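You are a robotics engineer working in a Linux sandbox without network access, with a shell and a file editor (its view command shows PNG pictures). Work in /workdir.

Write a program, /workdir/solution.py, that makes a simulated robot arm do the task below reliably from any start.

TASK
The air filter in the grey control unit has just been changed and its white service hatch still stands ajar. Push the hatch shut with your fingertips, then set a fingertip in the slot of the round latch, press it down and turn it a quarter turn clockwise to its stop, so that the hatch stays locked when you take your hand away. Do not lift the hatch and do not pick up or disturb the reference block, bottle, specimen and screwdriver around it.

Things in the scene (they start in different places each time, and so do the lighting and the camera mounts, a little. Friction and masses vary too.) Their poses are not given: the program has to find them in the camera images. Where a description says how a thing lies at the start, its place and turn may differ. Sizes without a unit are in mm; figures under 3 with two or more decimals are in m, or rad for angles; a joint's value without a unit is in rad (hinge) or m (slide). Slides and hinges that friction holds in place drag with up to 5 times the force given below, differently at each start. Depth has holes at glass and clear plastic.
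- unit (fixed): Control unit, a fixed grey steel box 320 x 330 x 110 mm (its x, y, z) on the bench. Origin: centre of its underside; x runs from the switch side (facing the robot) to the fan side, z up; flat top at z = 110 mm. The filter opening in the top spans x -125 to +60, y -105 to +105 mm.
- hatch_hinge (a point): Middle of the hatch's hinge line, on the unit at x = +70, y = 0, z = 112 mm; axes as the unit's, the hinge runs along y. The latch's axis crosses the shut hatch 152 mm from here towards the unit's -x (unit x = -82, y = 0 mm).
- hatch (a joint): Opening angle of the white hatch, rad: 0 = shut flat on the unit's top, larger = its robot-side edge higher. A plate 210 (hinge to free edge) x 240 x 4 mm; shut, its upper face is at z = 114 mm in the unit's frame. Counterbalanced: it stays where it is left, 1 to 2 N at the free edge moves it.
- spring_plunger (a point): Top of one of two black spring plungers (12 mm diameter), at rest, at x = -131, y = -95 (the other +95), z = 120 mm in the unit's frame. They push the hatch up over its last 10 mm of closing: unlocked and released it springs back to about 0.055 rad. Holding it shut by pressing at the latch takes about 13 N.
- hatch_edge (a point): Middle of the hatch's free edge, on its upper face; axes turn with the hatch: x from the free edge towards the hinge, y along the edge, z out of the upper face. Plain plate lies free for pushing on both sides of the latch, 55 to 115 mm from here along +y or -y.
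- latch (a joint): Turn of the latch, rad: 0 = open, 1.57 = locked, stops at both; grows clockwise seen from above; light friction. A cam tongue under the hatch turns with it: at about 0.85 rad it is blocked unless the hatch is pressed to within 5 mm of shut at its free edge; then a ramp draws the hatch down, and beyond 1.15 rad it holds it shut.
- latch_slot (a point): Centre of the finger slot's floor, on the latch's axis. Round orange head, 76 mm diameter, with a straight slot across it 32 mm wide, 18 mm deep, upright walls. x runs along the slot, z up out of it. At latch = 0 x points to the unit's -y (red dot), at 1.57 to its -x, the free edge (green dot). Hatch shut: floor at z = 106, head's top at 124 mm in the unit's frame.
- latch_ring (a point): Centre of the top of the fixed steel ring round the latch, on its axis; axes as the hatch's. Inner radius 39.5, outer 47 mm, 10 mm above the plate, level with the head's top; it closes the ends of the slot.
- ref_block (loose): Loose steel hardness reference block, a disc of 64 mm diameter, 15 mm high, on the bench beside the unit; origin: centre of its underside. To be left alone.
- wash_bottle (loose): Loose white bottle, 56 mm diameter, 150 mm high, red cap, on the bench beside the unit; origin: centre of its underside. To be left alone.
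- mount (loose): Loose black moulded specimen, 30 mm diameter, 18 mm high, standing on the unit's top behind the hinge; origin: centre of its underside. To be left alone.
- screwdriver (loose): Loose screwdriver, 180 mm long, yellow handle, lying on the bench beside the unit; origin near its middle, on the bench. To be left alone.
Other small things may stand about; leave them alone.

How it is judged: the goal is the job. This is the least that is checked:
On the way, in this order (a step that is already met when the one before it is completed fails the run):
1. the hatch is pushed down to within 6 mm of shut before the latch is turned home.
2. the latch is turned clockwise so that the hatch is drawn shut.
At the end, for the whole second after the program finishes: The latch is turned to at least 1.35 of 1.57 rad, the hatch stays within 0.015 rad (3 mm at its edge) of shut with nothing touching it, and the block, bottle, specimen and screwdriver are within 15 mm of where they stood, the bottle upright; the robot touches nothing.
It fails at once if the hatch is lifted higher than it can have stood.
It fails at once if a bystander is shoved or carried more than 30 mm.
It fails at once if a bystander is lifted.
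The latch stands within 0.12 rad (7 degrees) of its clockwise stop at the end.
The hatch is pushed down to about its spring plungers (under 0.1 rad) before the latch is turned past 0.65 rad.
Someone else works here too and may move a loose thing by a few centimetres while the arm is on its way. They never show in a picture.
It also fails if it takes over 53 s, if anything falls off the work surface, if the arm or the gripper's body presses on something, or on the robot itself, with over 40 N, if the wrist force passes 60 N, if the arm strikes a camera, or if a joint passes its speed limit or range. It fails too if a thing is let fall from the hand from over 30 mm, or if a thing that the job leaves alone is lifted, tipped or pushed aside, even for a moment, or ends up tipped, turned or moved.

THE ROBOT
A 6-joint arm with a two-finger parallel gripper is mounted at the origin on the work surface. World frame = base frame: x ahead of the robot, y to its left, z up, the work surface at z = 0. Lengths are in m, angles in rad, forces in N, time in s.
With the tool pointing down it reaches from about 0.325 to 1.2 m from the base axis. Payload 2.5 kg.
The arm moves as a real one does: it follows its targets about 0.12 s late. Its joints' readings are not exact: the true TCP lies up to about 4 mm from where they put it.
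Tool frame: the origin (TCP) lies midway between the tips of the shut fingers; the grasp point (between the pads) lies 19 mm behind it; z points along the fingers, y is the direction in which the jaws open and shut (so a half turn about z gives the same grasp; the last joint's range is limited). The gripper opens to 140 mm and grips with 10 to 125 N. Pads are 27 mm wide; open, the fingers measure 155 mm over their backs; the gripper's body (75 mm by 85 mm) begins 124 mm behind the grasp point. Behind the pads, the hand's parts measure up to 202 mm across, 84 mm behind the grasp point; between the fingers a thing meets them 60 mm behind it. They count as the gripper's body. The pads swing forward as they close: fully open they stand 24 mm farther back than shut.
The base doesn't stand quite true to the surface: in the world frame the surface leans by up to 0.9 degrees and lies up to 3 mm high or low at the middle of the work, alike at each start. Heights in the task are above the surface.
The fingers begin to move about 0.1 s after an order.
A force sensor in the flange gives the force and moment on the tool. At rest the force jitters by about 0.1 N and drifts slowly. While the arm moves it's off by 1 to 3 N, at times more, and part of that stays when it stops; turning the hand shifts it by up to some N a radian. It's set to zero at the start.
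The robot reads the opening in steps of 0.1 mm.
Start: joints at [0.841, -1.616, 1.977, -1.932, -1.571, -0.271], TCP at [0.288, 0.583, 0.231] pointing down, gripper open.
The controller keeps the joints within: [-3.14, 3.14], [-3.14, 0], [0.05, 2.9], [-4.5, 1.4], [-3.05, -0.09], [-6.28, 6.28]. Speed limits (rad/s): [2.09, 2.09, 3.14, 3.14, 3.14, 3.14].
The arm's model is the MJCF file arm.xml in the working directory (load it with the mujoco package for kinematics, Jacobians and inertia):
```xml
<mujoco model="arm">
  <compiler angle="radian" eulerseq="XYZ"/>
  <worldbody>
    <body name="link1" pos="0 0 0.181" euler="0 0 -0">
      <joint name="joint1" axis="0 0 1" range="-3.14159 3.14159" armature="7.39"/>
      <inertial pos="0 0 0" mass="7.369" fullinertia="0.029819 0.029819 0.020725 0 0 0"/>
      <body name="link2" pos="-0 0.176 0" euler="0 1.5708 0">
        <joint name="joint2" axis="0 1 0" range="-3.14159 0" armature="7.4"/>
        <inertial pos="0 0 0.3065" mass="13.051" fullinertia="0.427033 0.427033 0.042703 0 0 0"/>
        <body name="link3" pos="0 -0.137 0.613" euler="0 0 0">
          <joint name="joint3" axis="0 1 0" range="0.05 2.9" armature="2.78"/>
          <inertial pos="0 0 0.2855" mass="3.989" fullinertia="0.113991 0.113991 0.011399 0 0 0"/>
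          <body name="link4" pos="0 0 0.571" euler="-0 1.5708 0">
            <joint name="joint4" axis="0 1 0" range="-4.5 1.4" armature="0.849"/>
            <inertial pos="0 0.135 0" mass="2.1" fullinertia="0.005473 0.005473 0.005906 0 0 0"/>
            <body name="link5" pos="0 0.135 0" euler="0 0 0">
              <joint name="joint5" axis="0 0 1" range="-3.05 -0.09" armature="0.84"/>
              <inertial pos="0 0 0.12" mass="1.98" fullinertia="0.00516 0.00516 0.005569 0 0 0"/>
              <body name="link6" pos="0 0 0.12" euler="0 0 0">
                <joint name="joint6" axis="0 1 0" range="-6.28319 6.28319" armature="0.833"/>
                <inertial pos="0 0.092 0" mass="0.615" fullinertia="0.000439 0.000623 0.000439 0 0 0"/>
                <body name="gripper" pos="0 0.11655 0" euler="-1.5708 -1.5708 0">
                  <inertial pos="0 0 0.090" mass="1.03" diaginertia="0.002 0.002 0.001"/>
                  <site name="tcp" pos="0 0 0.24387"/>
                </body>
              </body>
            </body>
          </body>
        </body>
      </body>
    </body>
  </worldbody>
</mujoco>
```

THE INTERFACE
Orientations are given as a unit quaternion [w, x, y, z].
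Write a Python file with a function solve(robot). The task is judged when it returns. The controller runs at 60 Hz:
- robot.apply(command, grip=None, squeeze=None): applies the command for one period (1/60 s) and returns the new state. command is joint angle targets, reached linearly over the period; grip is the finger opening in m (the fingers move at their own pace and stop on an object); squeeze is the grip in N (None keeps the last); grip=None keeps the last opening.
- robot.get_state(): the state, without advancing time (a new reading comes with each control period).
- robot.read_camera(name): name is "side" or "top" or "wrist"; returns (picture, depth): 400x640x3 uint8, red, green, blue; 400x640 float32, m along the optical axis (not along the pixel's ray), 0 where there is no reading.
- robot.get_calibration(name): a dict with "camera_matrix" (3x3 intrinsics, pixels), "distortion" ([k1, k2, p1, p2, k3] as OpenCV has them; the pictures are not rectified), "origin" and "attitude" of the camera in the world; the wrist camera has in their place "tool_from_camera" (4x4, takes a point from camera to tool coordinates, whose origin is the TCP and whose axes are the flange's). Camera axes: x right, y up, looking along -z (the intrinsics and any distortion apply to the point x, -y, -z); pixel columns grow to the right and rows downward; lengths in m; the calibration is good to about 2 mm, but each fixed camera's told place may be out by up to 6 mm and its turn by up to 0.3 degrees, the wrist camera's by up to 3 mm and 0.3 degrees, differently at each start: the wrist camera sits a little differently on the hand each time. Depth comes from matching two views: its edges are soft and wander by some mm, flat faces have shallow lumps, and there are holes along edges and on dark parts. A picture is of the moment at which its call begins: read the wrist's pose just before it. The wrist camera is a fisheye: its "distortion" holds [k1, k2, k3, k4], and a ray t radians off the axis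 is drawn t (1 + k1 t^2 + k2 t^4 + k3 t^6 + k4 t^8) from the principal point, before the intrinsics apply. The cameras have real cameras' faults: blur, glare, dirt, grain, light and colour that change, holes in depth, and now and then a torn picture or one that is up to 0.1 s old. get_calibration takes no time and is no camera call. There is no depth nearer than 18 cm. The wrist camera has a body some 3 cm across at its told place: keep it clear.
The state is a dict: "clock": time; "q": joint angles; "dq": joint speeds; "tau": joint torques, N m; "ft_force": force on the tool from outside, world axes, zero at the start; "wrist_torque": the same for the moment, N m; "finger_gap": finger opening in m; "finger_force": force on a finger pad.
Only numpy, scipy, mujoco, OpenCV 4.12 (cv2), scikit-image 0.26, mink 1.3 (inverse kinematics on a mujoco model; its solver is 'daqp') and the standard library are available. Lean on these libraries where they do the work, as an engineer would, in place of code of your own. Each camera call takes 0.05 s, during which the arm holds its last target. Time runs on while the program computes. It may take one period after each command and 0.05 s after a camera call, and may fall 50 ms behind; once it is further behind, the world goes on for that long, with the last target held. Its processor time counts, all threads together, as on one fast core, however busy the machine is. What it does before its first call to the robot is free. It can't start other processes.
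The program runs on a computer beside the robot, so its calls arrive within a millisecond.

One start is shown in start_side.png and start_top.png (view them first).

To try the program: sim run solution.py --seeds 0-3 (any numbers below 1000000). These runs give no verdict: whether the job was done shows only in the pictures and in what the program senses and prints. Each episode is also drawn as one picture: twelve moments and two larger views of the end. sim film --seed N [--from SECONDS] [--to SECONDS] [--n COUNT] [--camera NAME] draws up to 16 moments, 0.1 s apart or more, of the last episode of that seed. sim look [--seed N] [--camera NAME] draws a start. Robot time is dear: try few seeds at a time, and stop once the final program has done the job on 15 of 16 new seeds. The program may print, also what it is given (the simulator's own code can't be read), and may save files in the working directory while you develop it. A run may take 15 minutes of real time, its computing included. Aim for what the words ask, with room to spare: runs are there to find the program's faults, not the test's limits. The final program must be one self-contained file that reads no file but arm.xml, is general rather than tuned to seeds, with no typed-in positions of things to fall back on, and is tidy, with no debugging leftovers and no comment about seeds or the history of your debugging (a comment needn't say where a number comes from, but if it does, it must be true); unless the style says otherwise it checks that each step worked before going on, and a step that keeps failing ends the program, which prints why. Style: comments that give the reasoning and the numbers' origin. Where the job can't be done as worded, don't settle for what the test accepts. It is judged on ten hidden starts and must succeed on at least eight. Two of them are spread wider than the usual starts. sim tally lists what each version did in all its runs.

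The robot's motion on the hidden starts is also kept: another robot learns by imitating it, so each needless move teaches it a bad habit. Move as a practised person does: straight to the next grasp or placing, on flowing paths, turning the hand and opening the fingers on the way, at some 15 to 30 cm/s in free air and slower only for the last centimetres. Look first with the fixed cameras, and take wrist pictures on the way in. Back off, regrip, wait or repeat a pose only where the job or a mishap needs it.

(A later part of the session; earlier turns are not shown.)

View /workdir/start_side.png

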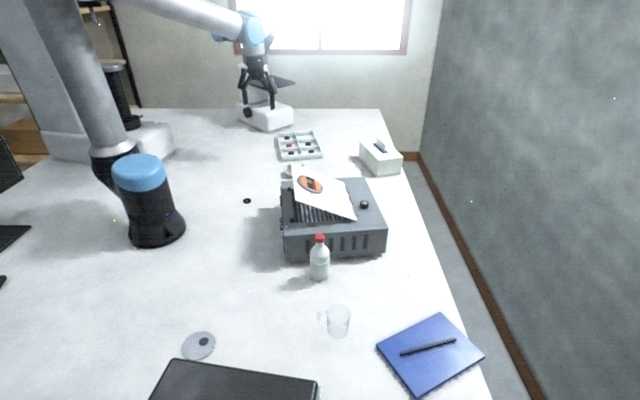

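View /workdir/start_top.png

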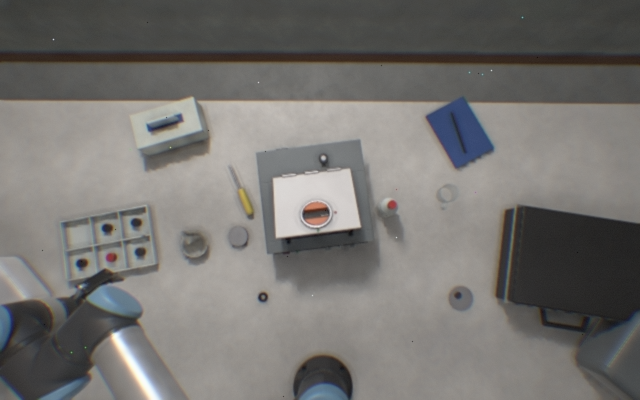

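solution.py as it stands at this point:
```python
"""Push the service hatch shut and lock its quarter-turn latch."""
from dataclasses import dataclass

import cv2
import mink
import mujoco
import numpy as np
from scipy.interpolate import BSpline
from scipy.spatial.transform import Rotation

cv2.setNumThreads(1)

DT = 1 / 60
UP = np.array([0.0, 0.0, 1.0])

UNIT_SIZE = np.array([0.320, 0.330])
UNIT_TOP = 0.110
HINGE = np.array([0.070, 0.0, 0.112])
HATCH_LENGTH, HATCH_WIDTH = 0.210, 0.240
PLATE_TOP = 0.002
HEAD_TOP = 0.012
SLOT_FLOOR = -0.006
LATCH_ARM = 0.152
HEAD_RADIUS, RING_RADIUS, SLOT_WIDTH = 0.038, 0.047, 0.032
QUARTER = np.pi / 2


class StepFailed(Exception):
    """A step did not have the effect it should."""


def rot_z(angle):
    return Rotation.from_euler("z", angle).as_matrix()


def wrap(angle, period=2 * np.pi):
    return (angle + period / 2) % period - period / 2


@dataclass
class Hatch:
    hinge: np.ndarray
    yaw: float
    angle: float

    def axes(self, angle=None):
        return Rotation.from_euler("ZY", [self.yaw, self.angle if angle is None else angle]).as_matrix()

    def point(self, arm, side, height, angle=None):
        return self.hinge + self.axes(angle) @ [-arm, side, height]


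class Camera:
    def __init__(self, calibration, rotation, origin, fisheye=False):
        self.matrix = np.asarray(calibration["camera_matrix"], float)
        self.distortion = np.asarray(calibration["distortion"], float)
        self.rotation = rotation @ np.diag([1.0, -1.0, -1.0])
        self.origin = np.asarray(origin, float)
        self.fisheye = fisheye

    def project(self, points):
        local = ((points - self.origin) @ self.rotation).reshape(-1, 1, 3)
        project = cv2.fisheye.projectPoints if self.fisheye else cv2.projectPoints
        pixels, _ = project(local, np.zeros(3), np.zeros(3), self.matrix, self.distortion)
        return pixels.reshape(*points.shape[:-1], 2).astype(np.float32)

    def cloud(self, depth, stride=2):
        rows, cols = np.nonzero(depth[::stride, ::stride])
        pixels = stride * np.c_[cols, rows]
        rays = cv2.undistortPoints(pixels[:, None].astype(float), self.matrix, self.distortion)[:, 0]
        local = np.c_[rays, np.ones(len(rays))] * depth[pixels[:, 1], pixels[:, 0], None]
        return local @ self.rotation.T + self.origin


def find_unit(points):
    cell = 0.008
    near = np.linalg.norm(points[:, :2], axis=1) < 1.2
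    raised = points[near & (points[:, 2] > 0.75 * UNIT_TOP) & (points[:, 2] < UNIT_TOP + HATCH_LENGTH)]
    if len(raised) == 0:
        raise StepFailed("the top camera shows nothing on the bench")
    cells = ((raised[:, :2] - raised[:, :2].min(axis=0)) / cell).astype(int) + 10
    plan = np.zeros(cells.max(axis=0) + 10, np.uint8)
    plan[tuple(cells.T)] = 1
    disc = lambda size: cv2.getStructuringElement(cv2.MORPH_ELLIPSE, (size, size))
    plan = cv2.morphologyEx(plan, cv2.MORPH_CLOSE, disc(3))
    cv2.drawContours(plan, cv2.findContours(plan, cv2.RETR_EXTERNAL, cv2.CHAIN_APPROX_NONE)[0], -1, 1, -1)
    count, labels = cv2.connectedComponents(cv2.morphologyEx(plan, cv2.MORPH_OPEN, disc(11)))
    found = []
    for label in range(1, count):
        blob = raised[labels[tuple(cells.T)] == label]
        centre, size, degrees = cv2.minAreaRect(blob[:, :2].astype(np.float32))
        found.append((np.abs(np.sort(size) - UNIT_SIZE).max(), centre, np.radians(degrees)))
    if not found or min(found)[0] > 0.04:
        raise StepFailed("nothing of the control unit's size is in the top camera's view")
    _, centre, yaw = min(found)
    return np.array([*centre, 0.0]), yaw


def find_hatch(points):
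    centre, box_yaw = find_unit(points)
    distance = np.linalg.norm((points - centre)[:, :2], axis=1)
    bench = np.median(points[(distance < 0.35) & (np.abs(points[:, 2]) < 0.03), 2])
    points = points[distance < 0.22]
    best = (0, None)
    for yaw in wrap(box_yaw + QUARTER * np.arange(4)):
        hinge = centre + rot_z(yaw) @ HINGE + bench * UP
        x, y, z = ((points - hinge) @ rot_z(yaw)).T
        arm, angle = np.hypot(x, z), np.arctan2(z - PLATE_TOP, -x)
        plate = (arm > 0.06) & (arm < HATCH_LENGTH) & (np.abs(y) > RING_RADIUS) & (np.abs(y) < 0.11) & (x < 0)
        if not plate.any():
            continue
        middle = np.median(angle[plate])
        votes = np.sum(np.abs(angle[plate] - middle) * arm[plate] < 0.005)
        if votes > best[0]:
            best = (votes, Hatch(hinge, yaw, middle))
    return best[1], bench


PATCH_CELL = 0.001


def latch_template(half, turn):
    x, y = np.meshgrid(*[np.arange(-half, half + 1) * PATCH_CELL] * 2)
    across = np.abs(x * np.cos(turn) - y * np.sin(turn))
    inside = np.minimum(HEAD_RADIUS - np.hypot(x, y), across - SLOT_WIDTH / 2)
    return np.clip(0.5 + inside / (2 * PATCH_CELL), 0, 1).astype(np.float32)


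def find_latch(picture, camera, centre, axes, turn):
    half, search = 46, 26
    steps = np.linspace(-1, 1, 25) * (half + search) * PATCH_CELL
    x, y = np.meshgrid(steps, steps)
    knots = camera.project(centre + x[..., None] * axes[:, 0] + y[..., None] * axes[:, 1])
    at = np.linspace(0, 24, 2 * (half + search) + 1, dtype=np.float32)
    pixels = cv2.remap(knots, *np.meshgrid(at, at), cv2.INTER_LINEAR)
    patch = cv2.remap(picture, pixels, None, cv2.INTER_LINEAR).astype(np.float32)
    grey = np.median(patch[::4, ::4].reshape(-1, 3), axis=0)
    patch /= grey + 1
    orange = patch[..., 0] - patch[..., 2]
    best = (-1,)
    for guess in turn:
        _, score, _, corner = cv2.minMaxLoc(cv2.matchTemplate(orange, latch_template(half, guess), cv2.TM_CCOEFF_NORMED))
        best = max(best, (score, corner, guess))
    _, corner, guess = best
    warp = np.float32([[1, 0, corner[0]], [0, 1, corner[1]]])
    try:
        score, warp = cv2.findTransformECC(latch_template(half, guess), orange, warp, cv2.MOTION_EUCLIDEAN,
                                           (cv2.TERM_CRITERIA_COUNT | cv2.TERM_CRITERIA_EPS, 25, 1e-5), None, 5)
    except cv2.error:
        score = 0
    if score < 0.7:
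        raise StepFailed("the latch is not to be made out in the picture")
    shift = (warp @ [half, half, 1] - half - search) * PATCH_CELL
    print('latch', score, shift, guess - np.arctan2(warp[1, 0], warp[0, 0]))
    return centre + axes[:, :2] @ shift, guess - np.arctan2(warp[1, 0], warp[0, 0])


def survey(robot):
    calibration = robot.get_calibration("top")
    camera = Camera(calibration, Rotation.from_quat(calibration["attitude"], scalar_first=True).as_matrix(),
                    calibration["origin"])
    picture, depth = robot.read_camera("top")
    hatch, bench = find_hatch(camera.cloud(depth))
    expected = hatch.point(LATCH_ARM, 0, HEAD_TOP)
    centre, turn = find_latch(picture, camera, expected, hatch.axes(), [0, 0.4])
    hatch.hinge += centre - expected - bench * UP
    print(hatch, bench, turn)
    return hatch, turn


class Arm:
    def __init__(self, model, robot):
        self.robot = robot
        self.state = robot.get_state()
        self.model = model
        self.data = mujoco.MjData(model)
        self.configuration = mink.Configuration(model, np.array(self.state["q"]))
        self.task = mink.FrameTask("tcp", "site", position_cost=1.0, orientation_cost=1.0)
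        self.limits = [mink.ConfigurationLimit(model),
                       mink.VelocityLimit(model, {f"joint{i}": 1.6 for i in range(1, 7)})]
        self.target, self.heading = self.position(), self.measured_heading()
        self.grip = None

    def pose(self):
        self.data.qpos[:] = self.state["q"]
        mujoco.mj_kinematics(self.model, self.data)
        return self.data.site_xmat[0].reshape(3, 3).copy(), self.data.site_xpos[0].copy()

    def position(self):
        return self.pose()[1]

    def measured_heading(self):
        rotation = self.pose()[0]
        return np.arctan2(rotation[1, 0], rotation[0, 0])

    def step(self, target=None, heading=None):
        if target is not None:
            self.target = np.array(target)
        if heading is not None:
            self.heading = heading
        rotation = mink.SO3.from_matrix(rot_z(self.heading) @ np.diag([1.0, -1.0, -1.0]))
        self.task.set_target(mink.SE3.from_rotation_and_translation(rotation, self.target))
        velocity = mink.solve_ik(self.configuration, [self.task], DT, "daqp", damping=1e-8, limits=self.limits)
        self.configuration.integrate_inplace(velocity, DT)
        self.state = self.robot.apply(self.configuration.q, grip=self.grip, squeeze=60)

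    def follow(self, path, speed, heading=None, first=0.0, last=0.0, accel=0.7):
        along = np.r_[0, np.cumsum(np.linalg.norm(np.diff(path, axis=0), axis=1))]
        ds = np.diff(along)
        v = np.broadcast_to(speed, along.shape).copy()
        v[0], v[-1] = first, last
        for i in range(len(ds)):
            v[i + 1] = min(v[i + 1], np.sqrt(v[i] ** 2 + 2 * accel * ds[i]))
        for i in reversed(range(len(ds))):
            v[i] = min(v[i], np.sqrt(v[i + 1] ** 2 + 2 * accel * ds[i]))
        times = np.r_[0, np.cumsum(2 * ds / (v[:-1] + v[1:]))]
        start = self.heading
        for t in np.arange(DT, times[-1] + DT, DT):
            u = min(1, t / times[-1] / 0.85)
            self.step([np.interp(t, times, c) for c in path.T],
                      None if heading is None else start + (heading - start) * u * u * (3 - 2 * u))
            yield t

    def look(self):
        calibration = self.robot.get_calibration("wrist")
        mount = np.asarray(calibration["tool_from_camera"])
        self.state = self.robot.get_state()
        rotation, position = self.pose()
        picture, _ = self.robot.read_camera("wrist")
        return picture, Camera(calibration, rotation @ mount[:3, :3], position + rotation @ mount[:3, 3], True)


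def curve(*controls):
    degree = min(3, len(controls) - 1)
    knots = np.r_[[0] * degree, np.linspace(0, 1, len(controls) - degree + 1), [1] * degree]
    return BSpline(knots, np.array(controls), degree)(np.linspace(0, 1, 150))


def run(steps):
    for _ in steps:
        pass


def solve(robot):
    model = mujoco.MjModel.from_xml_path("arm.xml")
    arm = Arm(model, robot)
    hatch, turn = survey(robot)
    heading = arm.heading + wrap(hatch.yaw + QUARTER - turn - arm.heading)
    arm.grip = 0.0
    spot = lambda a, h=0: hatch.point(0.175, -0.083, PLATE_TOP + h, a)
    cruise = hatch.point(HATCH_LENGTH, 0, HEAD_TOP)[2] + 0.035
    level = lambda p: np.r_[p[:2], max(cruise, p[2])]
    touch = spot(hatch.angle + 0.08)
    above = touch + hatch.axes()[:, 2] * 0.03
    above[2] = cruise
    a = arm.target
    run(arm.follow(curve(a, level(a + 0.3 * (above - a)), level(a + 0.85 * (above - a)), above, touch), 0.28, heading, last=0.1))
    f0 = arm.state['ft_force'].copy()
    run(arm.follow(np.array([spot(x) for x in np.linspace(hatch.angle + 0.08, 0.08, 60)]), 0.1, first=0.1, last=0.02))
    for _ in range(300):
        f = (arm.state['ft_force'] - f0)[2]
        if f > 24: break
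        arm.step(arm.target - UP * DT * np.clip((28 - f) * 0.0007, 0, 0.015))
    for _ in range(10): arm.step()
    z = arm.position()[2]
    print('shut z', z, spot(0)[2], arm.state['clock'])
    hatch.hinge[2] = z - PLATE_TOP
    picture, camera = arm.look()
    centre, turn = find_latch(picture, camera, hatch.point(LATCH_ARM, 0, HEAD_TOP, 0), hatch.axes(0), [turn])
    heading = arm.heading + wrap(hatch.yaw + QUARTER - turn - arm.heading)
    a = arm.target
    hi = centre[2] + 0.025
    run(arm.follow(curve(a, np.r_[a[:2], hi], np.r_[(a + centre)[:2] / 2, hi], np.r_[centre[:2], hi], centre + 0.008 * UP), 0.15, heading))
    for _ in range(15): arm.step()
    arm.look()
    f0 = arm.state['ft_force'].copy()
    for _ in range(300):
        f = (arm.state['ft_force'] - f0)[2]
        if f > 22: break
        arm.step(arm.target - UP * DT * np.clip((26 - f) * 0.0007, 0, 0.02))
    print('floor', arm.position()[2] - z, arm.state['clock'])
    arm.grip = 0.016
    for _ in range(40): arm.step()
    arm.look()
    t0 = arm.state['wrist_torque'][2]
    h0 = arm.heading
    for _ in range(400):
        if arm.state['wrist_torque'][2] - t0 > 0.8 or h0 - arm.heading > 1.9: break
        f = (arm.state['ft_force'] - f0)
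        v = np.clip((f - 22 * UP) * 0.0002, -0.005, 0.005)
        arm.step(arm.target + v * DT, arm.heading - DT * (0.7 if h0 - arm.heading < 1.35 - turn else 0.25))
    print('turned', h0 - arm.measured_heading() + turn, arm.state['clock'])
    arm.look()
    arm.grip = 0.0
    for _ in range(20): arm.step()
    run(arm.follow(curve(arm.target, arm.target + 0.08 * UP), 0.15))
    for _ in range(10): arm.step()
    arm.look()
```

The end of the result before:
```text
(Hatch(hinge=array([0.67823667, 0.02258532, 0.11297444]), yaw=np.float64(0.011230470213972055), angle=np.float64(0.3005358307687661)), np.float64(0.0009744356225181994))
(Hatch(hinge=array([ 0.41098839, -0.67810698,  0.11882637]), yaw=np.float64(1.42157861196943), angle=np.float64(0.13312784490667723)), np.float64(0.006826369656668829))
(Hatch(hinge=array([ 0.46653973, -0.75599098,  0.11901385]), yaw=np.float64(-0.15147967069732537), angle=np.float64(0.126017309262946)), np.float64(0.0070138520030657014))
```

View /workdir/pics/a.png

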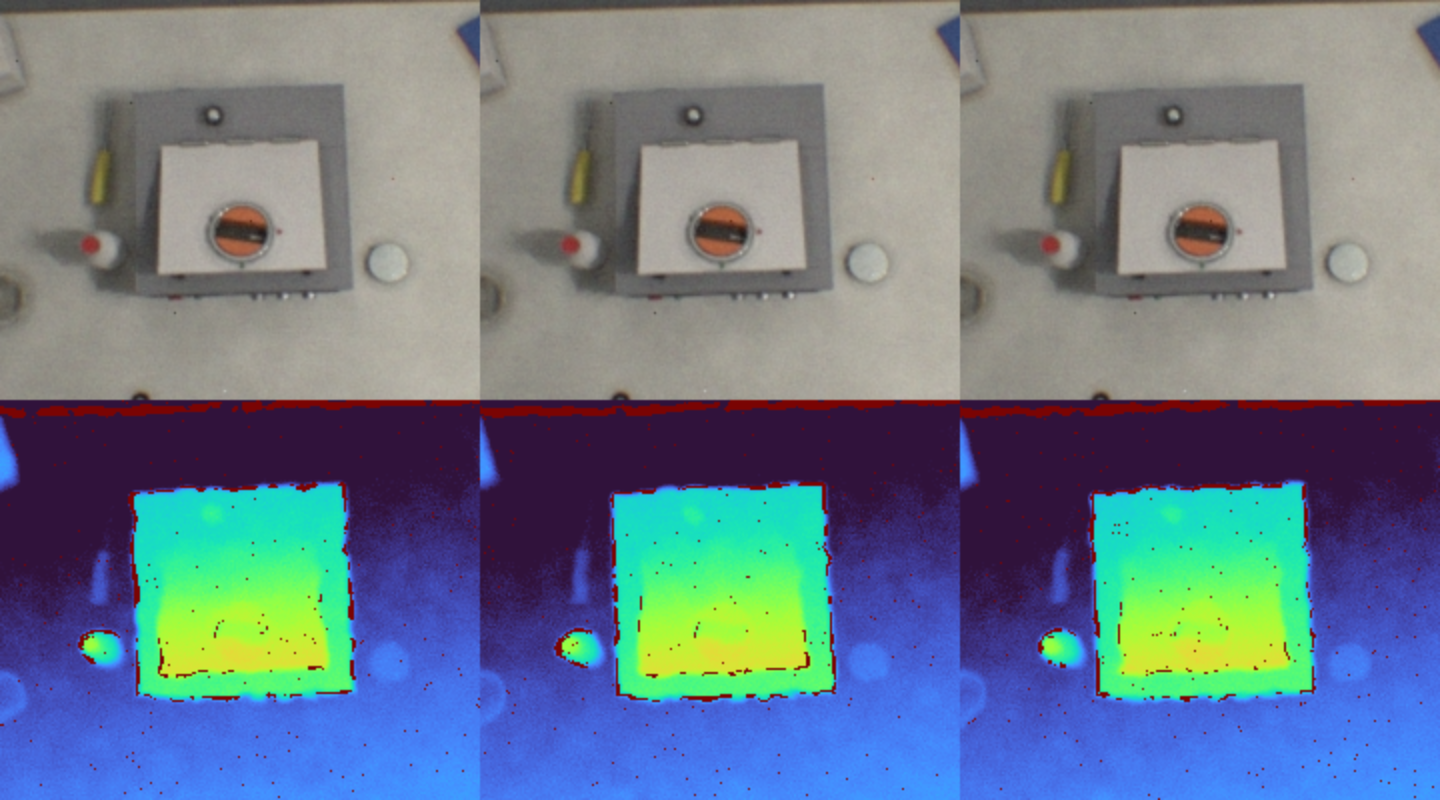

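```bash
cd /workdir; cat > solution.py <<'E'
"""Push the control unit's service hatch shut and lock its quarter-turn latch.

1. The top camera finds the unit, the hatch's opening angle and the latch.
2. The shut fingertips push the plate beside the latch down along the hinge's arc, until
   the force shows that the hatch lies on the unit. The wrist camera measures the latch then.
3. The fingertips hop into the slot thin side first (15 mm in 32 mm: 8 mm to spare on either
   side) and spread to fill it while they press the hatch down again.
4. The hand turns clockwise until the torque shows the stop, and withdraws. A last wrist
   picture confirms that the latch stands at its stop.

Units are m, rad, N and s.
"""
from collections import deque
from dataclasses import dataclass

import cv2
import mink
import mujoco
import numpy as np
from scipy.interpolate import BSpline
from scipy.spatial.transform import Rotation

cv2.setNumThreads(1)    # all threads count against the computing time

DT = 1 / 60
UP = np.array([0.0, 0.0, 1.0])
QUARTER = np.pi / 2
ATTEMPTS = 3

# Dimensions and forces from the task's description.
UNIT_SIZE = np.array([0.320, 0.330])
UNIT_TOP = 0.110
HINGE = np.array([0.070, 0.0, 0.112])       # in the unit's frame
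HATCH_LENGTH, HATCH_WIDTH = 0.210, 0.240
LATCH_ARM = 0.152                           # hinge to the latch's axis
PLATE_TOP, HEAD_TOP, SLOT_FLOOR = 0.002, 0.012, -0.006    # over the hinge line: 114, 124, 106 mm less 112
HEAD_RADIUS, RING_RADIUS, SLOT_WIDTH = 0.038, 0.047, 0.032
SPRUNG_ANGLE = 0.055                        # where the plungers hold the unlocked hatch
PLUNGER_MOMENT = 13.0 * LATCH_ARM           # about the hinge, with the hatch held shut
STOP_TOLERANCE = 0.12
FINGERS_THICK = 0.015                       # both together: 155 mm over their backs at a 140 mm gap

# The push lands in the middle of the plain strip (55 to 115 mm aside) and 35 mm inside the free
# edge, which absorbs the top camera's error of about 10 mm. It takes the unit's -y side: there
# the latch lies right under the wrist camera, whereas on the +y side the hand would hide it.
PUSH_ARM, PUSH_SIDE = 0.175, -0.083
PRESS_MARGIN = 8.0          # beyond plungers and hinge drag; well above the sensor's 3 N error in motion
SPREAD = SLOT_WIDTH - FINGERS_THICK - 0.002   # 2 mm of play, so that the fingers cannot wedge
SQUEEZE = 60.0              # twice what the slot's walls put on a finger at the stop

FREE_SPEED, PUSH_SPEED, CONTACT_SPEED = 0.28, 0.10, 0.025
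ACCELERATION = 0.7
COLLISION_FORCE = 25.0      # above the greatest hinge drag (12 N at the push), far below the 60 N limit

# The tip's sideways force is taken from the wrist's moment: in trial runs the force reading
# drifted by up to 10 N over the quarter turn, the moment by the equivalent of 1 N.
SENSOR_LEVER = 0.35         # moment per sideways force at the tip, from the same runs
# Speed per force error. Hard contact measured about 20 N/mm; with the arm's lag of 0.12 s a held
# force would ring above 0.65 mm/s per N. The one-way approach can afford more than the hold.
HOLD_GAIN, APPROACH_GAIN = 0.0003, 0.0009

TURN_SPEED, STOP_SPEED, TURN_ACCELERATION = 1.0, 0.25, 3.0
STOP_TORQUE = 0.4           # over the latch's running friction, which measured about 0.2 N m
JAM_TORQUE = 1.5            # 55 N on the edges of the 27 mm pads: as much as SQUEEZE can hold


class StepFailed(Exception):
    """A step did not have the effect it should."""


def rot_z(angle):
    return Rotation.from_euler("z", angle).as_matrix()


def wrap(angle):
    return (angle + np.pi) % (2 * np.pi) - np.pi


def curve(*controls):
    """Points on a smooth curve from the first control point to the last, rounding the others."""
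    degree = min(3, len(controls) - 1)
    knots = np.r_[[0] * degree, np.linspace(0, 1, len(controls) - degree + 1), [1] * degree]
    return BSpline(knots, np.array(controls), degree)(np.linspace(0, 1, 150))


def at_height(point, z):
    return np.array([point[0], point[1], z])


@dataclass
class Hatch:
    """What is known of the hatch and its latch, in the world frame."""
    hinge: np.ndarray       # middle of the hinge line
    yaw: float              # heading of the unit's x axis
    angle: float            # opening angle
    turn: float = 0.0       # the latch's turn, clockwise

    def axes(self, angle):
        return Rotation.from_euler("ZY", [self.yaw, angle]).as_matrix()

    def point(self, arm, side, height, angle):
        """The place of a point fixed to the hatch, when that stands open by `angle`."""
        return self.hinge + self.axes(angle) @ [-arm, side, height]

    def slot_heading(self):
        """Heading of the tool's x axis that has the jaws open across the slot."""
        return self.yaw + QUARTER - self.turn


# ---------------------------------------------------------------------------------- seeing

class Camera:
    """A camera's lens and its pose at the moment of one picture."""

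    def __init__(self, calibration, rotation, origin, fisheye=False):
        self.matrix = np.asarray(calibration["camera_matrix"], float)
        self.distortion = np.asarray(calibration["distortion"], float)
        self.rotation = rotation @ np.diag([1.0, -1.0, -1.0])   # OpenCV looks along +z, y down
        self.origin = np.asarray(origin, float)
        self.fisheye = fisheye

    def project(self, points):
        local = ((points - self.origin) @ self.rotation).reshape(-1, 1, 3)
        project = cv2.fisheye.projectPoints if self.fisheye else cv2.projectPoints
        pixels, _ = project(local, np.zeros(3), np.zeros(3), self.matrix, self.distortion)
        return pixels.reshape(*points.shape[:-1], 2).astype(np.float32)

    def cloud(self, depth):
        """World points from a fixed camera's depth; every other pixel (6 mm apart) is enough."""
        rows, cols = 2 * np.array(np.nonzero(depth[::2, ::2]))
        pixels = np.c_[cols, rows].astype(float)
        rays = cv2.undistortPoints(pixels[:, None], self.matrix, self.distortion)[:, 0]
        local = np.c_[rays, np.ones(len(rays))] * depth[rows, cols, None]
        return local @ self.rotation.T + self.origin


def find_boxes(points):
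    """Yield the centre and yaw (up to quarter turns) of each raised thing of the unit's outline."""
    cell = 0.008
    raised = points[(np.linalg.norm(points[:, :2], axis=1) < 1.2)       # within the arm's reach
                    & (points[:, 2] > 0.75 * UNIT_TOP) & (points[:, 2] < UNIT_TOP + HATCH_LENGTH), :2]
    if len(raised) == 0:
        return
    cells = ((raised - raised.min(axis=0)) / cell).astype(int) + 10
    plan = np.zeros(cells.max(axis=0) + 10, np.uint8)
    plan[tuple(cells.T)] = 1
    # Fill the depth's holes, then cut off whatever is narrower than 88 mm, such as the bottle.
    plan = cv2.morphologyEx(plan, cv2.MORPH_CLOSE, cv2.getStructuringElement(cv2.MORPH_RECT, (3, 3)))
    outlines, _ = cv2.findContours(plan, cv2.RETR_EXTERNAL, cv2.CHAIN_APPROX_SIMPLE)
    cv2.drawContours(plan, outlines, -1, 1, cv2.FILLED)
    plan = cv2.morphologyEx(plan, cv2.MORPH_OPEN, cv2.getStructuringElement(cv2.MORPH_ELLIPSE, (11, 11)))
    count, labels = cv2.connectedComponents(plan)
    for label in range(1, count):
        centre, size, _ = cv2.minAreaRect(raised[labels[tuple(cells.T)] == label].astype(np.float32))
        if np.abs(np.sort(size) - UNIT_SIZE).max() < 0.05:
            # A square's fourth moment points at its corners. It averages over the whole outline,
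            # so the depth's wandering edges disturb it less than they do the enclosing rectangle.
            area = np.argwhere(labels == label) @ [1, 1j]
            yield np.array([*centre, 0.0]), np.angle(-np.sum((area - area.mean()) ** 4)) / 4


def fit_hatches(points):
    """Return the hatches that the depth admits, the best fitting first."""
    fits = []
    for centre, box_yaw in find_boxes(points):
        around = points[np.linalg.norm((points - centre)[:, :2], axis=1) < 0.35]
        low = around[np.abs(around[:, 2]) < 0.03, 2]
        bench = np.median(low) if len(low) else 0.0
        for yaw in wrap(box_yaw + QUARTER * np.arange(4)):
            # With the hinge on the right side, all of the plate is seen from it at one angle.
            hinge = centre + rot_z(yaw) @ HINGE + bench * UP
            x, y, z = ((around - hinge) @ rot_z(yaw)).T
            arm, angle = np.hypot(x, z), np.arctan2(z - PLATE_TOP, -x)
            plate = ((x < 0) & (arm > 0.06) & (arm < HATCH_LENGTH)
                     & (np.abs(y) > RING_RADIUS) & (np.abs(y) < HATCH_WIDTH / 2 - 0.01))
            if plate.sum() < 100:
                continue
            opening = np.median(angle[plate])
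            share = np.mean(np.abs(angle[plate] - opening) * arm[plate] < 0.006)
            if share > 0.5:
                fits.append((share, Hatch(hinge, yaw, opening)))
    return [hatch for _, hatch in sorted(fits, key=lambda fit: -fit[0])]


def latch_template(half, turn):
    """The head's two orange segments, at 1 mm a pixel; columns along the hatch's x, rows along y."""
    x, y = np.meshgrid(*[np.arange(-half, half + 1) * 0.001] * 2)
    across = np.abs(x * np.cos(turn) - y * np.sin(turn))
    inside = np.minimum(HEAD_RADIUS - np.hypot(x, y), across - SLOT_WIDTH / 2)
    return np.clip(0.5 + inside / 0.002, 0, 1).astype(np.float32)


def measure_latch(picture, camera, hatch, turns):
    """Correct the hatch's place and the latch's turn from a picture; False if no latch shows.

    `turns` are first guesses, of which one must lie within some 0.3 rad of the truth.
    """
    half, search = 46, 26       # mm: the template ends on the ring; twice the top camera's error
    reach = half + search
    axes = hatch.axes(hatch.angle)[:, :2]
    # Resample the picture onto the plane of the head's top. The mapping is smooth, so a coarse
    # grid is projected and the rest interpolated.
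    grid = np.dstack(np.meshgrid(*[np.linspace(-reach, reach, 25) * 0.001] * 2))
    knots = camera.project(hatch.point(LATCH_ARM, 0, HEAD_TOP, hatch.angle) + grid @ axes.T)
    fine = np.linspace(0, 24, 2 * reach + 1, dtype=np.float32)
    pixels = cv2.remap(knots, *np.meshgrid(fine, fine), cv2.INTER_LINEAR)
    patch = cv2.remap(picture, pixels, None, cv2.INTER_LINEAR).astype(np.float32)
    # Most of the patch is white plate, which takes out the light's colour.
    patch /= np.median(patch[::4, ::4].reshape(-1, 3), axis=0) + 1
    orange = patch[..., 0] - patch[..., 2]

    matches = []
    for turn in turns:
        _, score, _, corner = cv2.minMaxLoc(
            cv2.matchTemplate(orange, latch_template(half, turn), cv2.TM_CCOEFF_NORMED))
        matches.append((score, corner, turn))
    _, corner, turn = max(matches)
    try:
        score, warp = cv2.findTransformECC(
            latch_template(half, turn), orange, np.float32([[1, 0, corner[0]], [0, 1, corner[1]]]),
            cv2.MOTION_EUCLIDEAN, (cv2.TERM_CRITERIA_COUNT | cv2.TERM_CRITERIA_EPS, 25, 1e-5), None, 5)
    except cv2.error:           # how OpenCV says that the alignment diverged
        return False
    if score < 0.65:            # the latch scored 0.8 or more in trial pictures
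        return False
    hatch.hinge = hatch.hinge + axes @ (warp @ [half, half, 1] - reach) * 0.001
    hatch.turn = turn - float(np.arctan2(warp[1, 0], warp[0, 0]))
    return True


def survey(robot):
    """Find the hatch with the top camera. Only the latch tells the unit from boxes of its size."""
    calibration = robot.get_calibration("top")
    rotation = Rotation.from_quat(calibration["attitude"], scalar_first=True).as_matrix()
    camera = Camera(calibration, rotation, calibration["origin"])
    for _ in range(2 * ATTEMPTS):
        picture, depth = robot.read_camera("top")
        for hatch in fit_hatches(camera.cloud(depth)):
            if measure_latch(picture, camera, hatch, [0.0, 0.35, 0.7]):
                # The bench lies within 3 mm of z = 0, which is better than the camera knows it.
                hatch.hinge[2] = HINGE[2]
                return hatch
    raise StepFailed("the top camera shows no unit with a hatch and an orange latch")


# ---------------------------------------------------------------------------------- moving

class Arm:
    """The arm with its tool pointing down, commanded by TCP place and heading of the tool's x axis."""

    def __init__(self, model, robot):
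        self.robot, self.model, self.data = robot, model, mujoco.MjData(model)
        self.state = robot.get_state()
        self.configuration = mink.Configuration(model, np.array(self.state["q"]))
        self.task = mink.FrameTask("tcp", "site", position_cost=1.0, orientation_cost=1.0)
        joint_speeds = {f"joint{i}": 1.6 for i in range(1, 7)}      # 3/4 of the lowest limit
        self.limits = [mink.ConfigurationLimit(model), mink.VelocityLimit(model, joint_speeds)]
        rotation, self.target = self.pose()
        self.heading = np.arctan2(rotation[1, 0], rotation[0, 0])
        self.grip = None
        self.recent = deque([np.zeros(6)], maxlen=15)   # the last quarter second of force and moment
        self.zero = np.zeros(6)

    def pose(self):
        self.data.qpos[:] = self.state["q"]
        mujoco.mj_kinematics(self.model, self.data)
        return self.data.site_xmat[0].reshape(3, 3).copy(), self.data.site_xpos[0].copy()

    def position(self):
        return self.pose()[1]

    def actual_heading(self):
        rotation = self.pose()[0]
        return self.heading + wrap(np.arctan2(rotation[1, 0], rotation[0, 0]) - self.heading)

    def tare(self):
        """Take the recent readings as zero; for use while the hand touches nothing."""
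        self.zero = np.median(self.recent, axis=0)

    def load(self, samples=2):
        """The force on the fingertips, and the torque on the hand about the vertical."""
        wrench = np.mean(list(self.recent)[-samples:], axis=0) - self.zero
        return np.array([-wrench[4] / SENSOR_LEVER, wrench[3] / SENSOR_LEVER, wrench[2]]), wrench[5]

    def step(self):
        """Drive towards the target and heading for one control period."""
        rotation = mink.SO3.from_matrix(rot_z(self.heading) @ np.diag([1.0, -1.0, -1.0]))
        self.task.set_target(mink.SE3.from_rotation_and_translation(rotation, self.target))
        velocity = mink.solve_ik(self.configuration, [self.task], DT, "daqp", damping=1e-8, limits=self.limits)
        self.configuration.integrate_inplace(velocity, DT)
        self.state = self.robot.apply(self.configuration.q, grip=self.grip, squeeze=SQUEEZE)
        self.recent.append(np.r_[self.state["ft_force"], self.state["wrist_torque"]])

    def follow(self, path, speed, heading=None, first=0.0, last=0.0):
        """Run along a path, yielding after each period so that the caller can watch the force.

        `speed` is a limit for the whole path or for each point; `first` and `last` are the speeds
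        at its ends, so that moves join without a stop. The hand turns to `heading` on the way.
        """
        lengths = np.linalg.norm(np.diff(path, axis=0), axis=1)
        speeds = np.broadcast_to(speed, len(path)).copy()
        speeds[0], speeds[-1] = first, last
        for i, length in enumerate(lengths):
            speeds[i + 1] = min(speeds[i + 1], np.sqrt(speeds[i] ** 2 + 2 * ACCELERATION * length))
        for i, length in reversed(list(enumerate(lengths))):
            speeds[i] = min(speeds[i], np.sqrt(speeds[i + 1] ** 2 + 2 * ACCELERATION * length))
        times = np.r_[0, np.cumsum(2 * lengths / (speeds[:-1] + speeds[1:]))]
        start = self.heading
        swing = 0.0 if heading is None else wrap(heading - start)
        # The turn is done after 2/3 of the time, before the fingers come down on anything. A large
        # one slows the move: its peak, 1.5 times its mean speed, is held to 1.5 rad/s.
        times *= max(1.0, 1.5 * abs(swing) / times[-1])
        for t in np.linspace(0, times[-1], int(np.ceil(times[-1] / DT)) + 1)[1:]:
            done = min(1.0, 1.5 * t / times[-1])
            self.target = np.array([np.interp(t, times, coordinate) for coordinate in path.T])
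            self.heading = start + swing * done ** 2 * (3 - 2 * done)
            self.step()
            yield

    def press(self, force, gain):
        """One period of pressing down with `force`, while giving way to sideways forces."""
        load, _ = self.load()
        velocity = np.r_[HOLD_GAIN * load[:2], gain * (load[2] - force)]
        self.target = self.target + np.clip(velocity, -CONTACT_SPEED, CONTACT_SPEED) * DT
        self.step()

    def press_until(self, force, lowest):
        """Go down, the slower the more force there is, until `force`; yields after each period."""
        while self.load()[0][2] < force:
            if self.position()[2] < lowest:
                raise StepFailed("the fingertips went down without meeting the hatch's resistance")
            self.press(force + 4.0, APPROACH_GAIN)      # aiming higher spares the endless last bit
            yield

    def stop(self):
        """Drop the travel that the lagging arm has still to make."""
        self.target = self.position()
        self.step()

    def look(self, hatch, turns):
        """Measure the latch with the wrist camera; a spoilt picture is taken again."""
        calibration = self.robot.get_calibration("wrist")
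        mount = np.asarray(calibration["tool_from_camera"])
        for _ in range(ATTEMPTS):
            self.state = self.robot.get_state()
            rotation, position = self.pose()
            picture, _ = self.robot.read_camera("wrist")
            camera = Camera(calibration, rotation @ mount[:3, :3], position + rotation @ mount[:3, 3], True)
            if measure_latch(picture, camera, hatch, turns):
                return True
        return False


# ---------------------------------------------------------------------------------- the job

def guarded(arm, move, what):
    """Carry out a move in which no great force is due."""
    for _ in move:
        if np.linalg.norm(arm.load()[0]) > COLLISION_FORCE:
            arm.stop()
            raise StepFailed(f"the hand met an obstacle {what}")


def push_shut(arm, hatch):
    """Fly to the hatch and push it shut. Returns the moment about the hinge that holds it so."""
    def spot(angle):
        return hatch.point(PUSH_ARM, PUSH_SIDE, PLATE_TOP, angle)

    # The fingers shut on the way, cross 35 mm over the hatch's highest part and join the hinge's
    # arc 0.1 rad (17 mm) above the plate. On that arc the tips need not slide over the plate.
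    arm.grip = 0.0
    entry = hatch.angle + 0.1
    cruise = hatch.point(HATCH_LENGTH, 0, HEAD_TOP, hatch.angle)[2] + 0.035
    start, corner = arm.target, at_height(spot(entry + 0.15), cruise)
    on_way = [start + share * (corner - start) for share in (0.3, 0.9)]
    path = curve(start, *[at_height(p, max(p[2], cruise)) for p in on_way], corner, spot(entry))
    guarded(arm, arm.follow(path, FREE_SPEED, hatch.slot_heading(), last=PUSH_SPEED), "on its way to the hatch")
    arm.tare()

    # Slow down 15 mm above shut: twice what bench and joint readings can be off together.
    arc = np.array([spot(angle) for angle in np.linspace(entry, 0.015 / PUSH_ARM, 60)])
    guarded(arm, arm.follow(arc, PUSH_SPEED, first=PUSH_SPEED, last=CONTACT_SPEED), "while closing the hatch")

    # The hinge's drag differs fivefold between starts, so it is measured on the way down.
    drag = max(0.0, arm.load(samples=15)[0][2])
    force = drag + PLUNGER_MOMENT / PUSH_ARM + PRESS_MARGIN
    shut = spot(0.0)[2]
    for _ in arm.press_until(force, lowest=shut - 0.012):
        pass
    error = arm.position()[2] - shut
    if error > 0.009:           # more than the 7 mm of bench and joint readings
        raise StepFailed(f"the hatch is stuck about {1000 * error:.0f} mm short of shut")
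    # From here on heights count from this touch, which cancels both of those errors.
    hatch.hinge[2] += error
    hatch.angle = 0.0
    return force * PUSH_ARM


def enter_slot(arm, hatch, force):
    """Set the fingertips in the slot, spread them and press the hatch shut with `force`."""
    floor = hatch.point(LATCH_ARM, 0, SLOT_FLOOR, 0.0)
    rim = hatch.point(LATCH_ARM + RING_RADIUS, 0, HEAD_TOP, SPRUNG_ANGLE)[2]    # once it springs back
    over = max(rim + 0.016, arm.target[2] - 0.01)
    # The path ends 3 mm above the sprung floor, and is upright and slow from the rim downwards.
    end = at_height(floor, hatch.point(LATCH_ARM, 0, SLOT_FLOOR, SPRUNG_ANGLE)[2] + 0.003)
    start = arm.target
    path = curve(start, at_height(start, over), at_height((start + end) / 2, over),
                 at_height(end, over), at_height(end, rim), end)
    landing = (path[:, 2] < rim) & (np.arange(len(path)) > len(path) / 2)
    head = floor[2] + HEAD_TOP - SLOT_FLOOR
    arm.grip = 0.0
    for _ in arm.follow(path, np.where(landing, 0.05, 0.16), hatch.slot_heading(), last=CONTACT_SPEED):
        if np.linalg.norm((arm.position() - end)[:2]) > 0.01 or arm.position()[2] > rim:
            arm.tare()
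        elif arm.load()[0][2] > PRESS_MARGIN:
            arm.stop()
            raise StepFailed("the fingertips landed on the latch's head, not in its slot")

    # The fingers spread in step with their depth, from 6 mm inside the slot. That is gentle
    # enough for the hand to give way and centre itself between the walls.
    for _ in arm.press_until(force, lowest=floor[2] - 0.006):
        arm.grip = max(arm.grip, np.interp(head - arm.position()[2], [0.006, 0.015], [0.0, SPREAD]))
    if arm.position()[2] > floor[2] + 0.003:
        raise StepFailed("the fingertips did not press the slot's floor down to its shut height")
    arm.grip = SPREAD


def turn_to_stop(arm, hatch, force):
    """Turn clockwise, pressing all the while, until the torque rises at the latch's stop."""
    locked = arm.heading + wrap(hatch.yaw - arm.heading)    # the slot's heading at the stop
    speed, friction = 0.0, []
    while True:
        to_go, torque = arm.actual_heading() - locked, arm.load()[1]
        # The fingers' play puts the stop some 0.07 rad past `locked`; the cameras add 0.04 either way.
        if to_go > 0.1:
            friction.append(torque)
        elif torque > STOP_TORQUE + (np.median(friction) if friction else 0.0):
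            return
        if torque > JAM_TORQUE:
            raise StepFailed(f"the latch jams {to_go:.2f} rad before its stop")
        if to_go < -0.4:
            raise StepFailed("the hand turned past the latch's stop without feeling it")
        braking = np.sqrt(STOP_SPEED ** 2 + 2 * TURN_ACCELERATION * max(0.0, arm.heading - locked))
        speed = min(speed + TURN_ACCELERATION * DT, TURN_SPEED, braking)
        arm.heading -= speed * DT
        arm.press(force, HOLD_GAIN)


def withdraw(arm, hatch):
    """Let go of the slot's walls and rise, then back away so that the camera sees the whole latch."""
    arm.grip = 0.0
    arm.heading = arm.actual_heading()
    start = arm.target
    clear = at_height(start, hatch.point(LATCH_ARM, 0, HEAD_TOP, 0.0)[2] + 0.05)
    end = clear + 0.02 * UP - 0.04 * rot_z(arm.heading)[:, 0]
    for _ in arm.follow(curve(start, (start + clear) / 2, clear, end), 0.18):
        pass
    for _ in range(9):          # the arm's lag, so that the picture is taken at rest
        arm.step()


def lock(arm, hatch, moment):
    """Turn the latch to its stop and confirm that by sight, starting afresh after a mishap."""
    force = moment / LATCH_ARM
    seen = arm.look(hatch, [hatch.turn])
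    for attempt in range(1, ATTEMPTS + 1):
        try:
            if not seen:
                raise StepFailed("the wrist camera cannot make out the latch")
            enter_slot(arm, hatch, force)
            turn_to_stop(arm, hatch, force)
            trouble = None
        except StepFailed as failure:
            trouble = str(failure)
            force += 4.0 if seen else 0.0       # the cam jams if the hatch is not pressed home
        withdraw(arm, hatch)
        seen = arm.look(hatch, np.linspace(0, QUARTER, 5))
        if seen and abs(hatch.turn - QUARTER) < 0.75 * STOP_TOLERANCE:
            print(f"Hatch shut and locked: the latch is seen at {hatch.turn:.2f} rad.")
            return
        if not seen and trouble is None:
            print("Hatch shut and locked: the latch's stop was felt, but could not be confirmed by sight.")
            return
        print(f"Attempt {attempt}: {trouble or f'the latch is seen at {hatch.turn:.2f} rad'}.")
    raise StepFailed(f"the latch is not locked after {ATTEMPTS} attempts")


def solve(robot):
    arm = Arm(mujoco.MjModel.from_xml_path("arm.xml"), robot)
    try:
        hatch = survey(robot)
        try:
            moment = push_shut(arm, hatch)
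        except StepFailed:
            for _ in arm.follow(curve(arm.target, arm.target + 0.05 * UP), PUSH_SPEED):
                pass
            raise
        lock(arm, hatch, moment)
    except StepFailed as failure:
        print(f"Giving up: {failure}.")
E
cat > off.py <<'E'
import pickle,glob,time,solution as S,numpy as np,cv2
np.set_printoptions(precision=4,suppress=True)
class R:
    def get_calibration(s,n): return d[n+'_cal']
    def read_camera(s,n): return p
for f in sorted(glob.glob('data/[gh]_*')):
    d=pickle.load(open(f,'rb'));o=[]
    c=d['top_cal'];cam=S.Camera(c,S.Rotation.from_quat(c['attitude'],scalar_first=True).as_matrix(),c['origin'])
    for p in d.get('tops') or [d['top']]:
        t=time.process_time()
        try: h=S.survey(R());t=time.process_time()-t;o.append('%s y%.3f a%.3f t%.3f n%d %.0fms'%(h.hinge[:2],h.yaw,h.angle,h.turn,len(S.fit_hatches(cam.cloud(p[1]))),t*1e3))
        except S.StepFailed as e: o.append('FAIL')
    print(' | '.join(o))
E
python3 off.py
```

```text
[0.6188 0.0778] y0.616 a0.306 t0.171 n5 116ms
[ 0.6292 -0.1621] y0.010 a0.492 t0.083 n5 115ms
[ 0.6641 -0.0669] y-0.510 a0.246 t0.177 n5 120ms
[0.641  0.0388] y-0.189 a0.357 t0.304 n1 102ms
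[ 0.6941 -0.0226] y-0.426 a0.287 t0.311 n1 95ms
[ 0.7262 -0.0214] y-0.345 a0.486 t0.220 n5 127ms
[0.6779 0.0047] y-0.698 a0.260 t0.209 n5 114ms | [0.6775 0.0046] y-0.700 a0.264 t0.207 n5 88ms | [0.6789 0.006 ] y-0.687 a0.260 t0.220 n5 90ms
[0.7103 0.0586] y-0.540 a0.276 t0.222 n5 111ms | [0.7089 0.0554] y-0.565 a0.269 t0.189 n5 114ms | [0.7093 0.0568] y-0.554 a0.274 t0.207 n5 112ms
[0.6311 0.0843] y-0.638 a0.472 t0.151 n5 105ms | [0.6319 0.0851] y-0.630 a0.470 t0.162 n5 97ms | [0.6313 0.0845] y-0.636 a0.472 t0.154 n5 103ms
[ 0.7015 -0.0071] y0.229 a0.440 t0.347 n5 102ms | [ 0.7019 -0.0071] y0.226 a0.440 t0.347 n5 105ms | [ 0.7023 -0.0058] y0.236 a0.429 t0.372 n5 109ms
[0.6782 0.024 ] y0.023 a0.301 t0.232 n5 129ms | [0.6784 0.0235] y0.020 a0.299 t0.220 n5 104ms | [0.6784 0.0243] y0.025 a0.299 t0.236 n5 96ms
[0.6876 0.0628] y-0.453 a0.477 t0.321 n1 97ms | [0.6879 0.0644] y-0.440 a0.482 t0.331 n1 81ms | [0.6881 0.065 ] y-0.437 a0.484 t0.336 n1 89ms
[0.6988 0.0619] y-0.260 a0.392 t0.274 n5 138ms | [0.6979 0.0619] y-0.262 a0.404 t0.274 n5 110ms | [0.6986 0.0622] y-0.258 a0.396 t0.278 n5 113ms
[0.6312 0.0851] y0.547 a0.465 t0.194 n1 110ms | [0.6315 0.0845] y0.542 a0.466 t0.192 n1 106ms | [0.6311 0.0848] y0.545 a0.467 t0.190 n1 103ms
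[0.6747 0.0152] y-0.126 a0.402 t0.156 n1 110ms | [0.6741 0.0143] y-0.133 a0.409 t0.150 n1 103ms | [0.6744 0.0143] y-0.133 a0.406 t0.149 n1 105ms
[0.6524 0.1586] y0.241 a0.265 t0.130 n1 101ms | [0.6531 0.1566] y0.226 a0.260 t0.116 n1 91ms | [0.6527 0.158 ] y0.237 a0.264 t0.131 n1 97ms
[0.6969 0.0489] y0.251 a0.391 t0.206 n1 118ms | [0.6978 0.0475] y0.240 a0.385 t0.194 n1 89ms | [0.6969 0.0493] y0.255 a0.390 t0.210 n1 85ms
[ 0.6673 -0.0214] y-0.762 a0.233 t0.266 n1 98ms | [ 0.6668 -0.0216] y-0.765 a0.237 t0.264 n1 96ms | [ 0.6672 -0.0215] y-0.763 a0.233 t0.264 n1 96ms
[0.673  0.1009] y0.018 a0.436 t0.348 n5 120ms | [0.6732 0.1021] y0.028 a0.435 t0.348 n5 119ms | [0.6737 0.099 ] y0.004 a0.429 t0.330 n5 110ms
[ 0.6589 -0.1377] y-0.096 a0.440 t0.126 n1 104ms | [ 0.6589 -0.1384] y-0.099 a0.441 t0.121 n1 104ms | [ 0.6583 -0.1379] y-0.097 a0.449 t0.124 n1 105ms
[ 0.6625 -0.0765] y0.115 a0.258 t0.070 n5 90ms | [ 0.6629 -0.0757] y0.121 a0.251 t0.079 n1 79ms | [ 0.6631 -0.0792] y0.096 a0.253 t0.039 n5 110ms
[ 0.6478 -0.102 ] y0.107 a0.348 t0.193 n5 120ms | [ 0.6474 -0.1002] y0.121 a0.351 t0.207 n5 104ms | [ 0.6476 -0.0988] y0.130 a0.346 t0.216 n5 103ms
```

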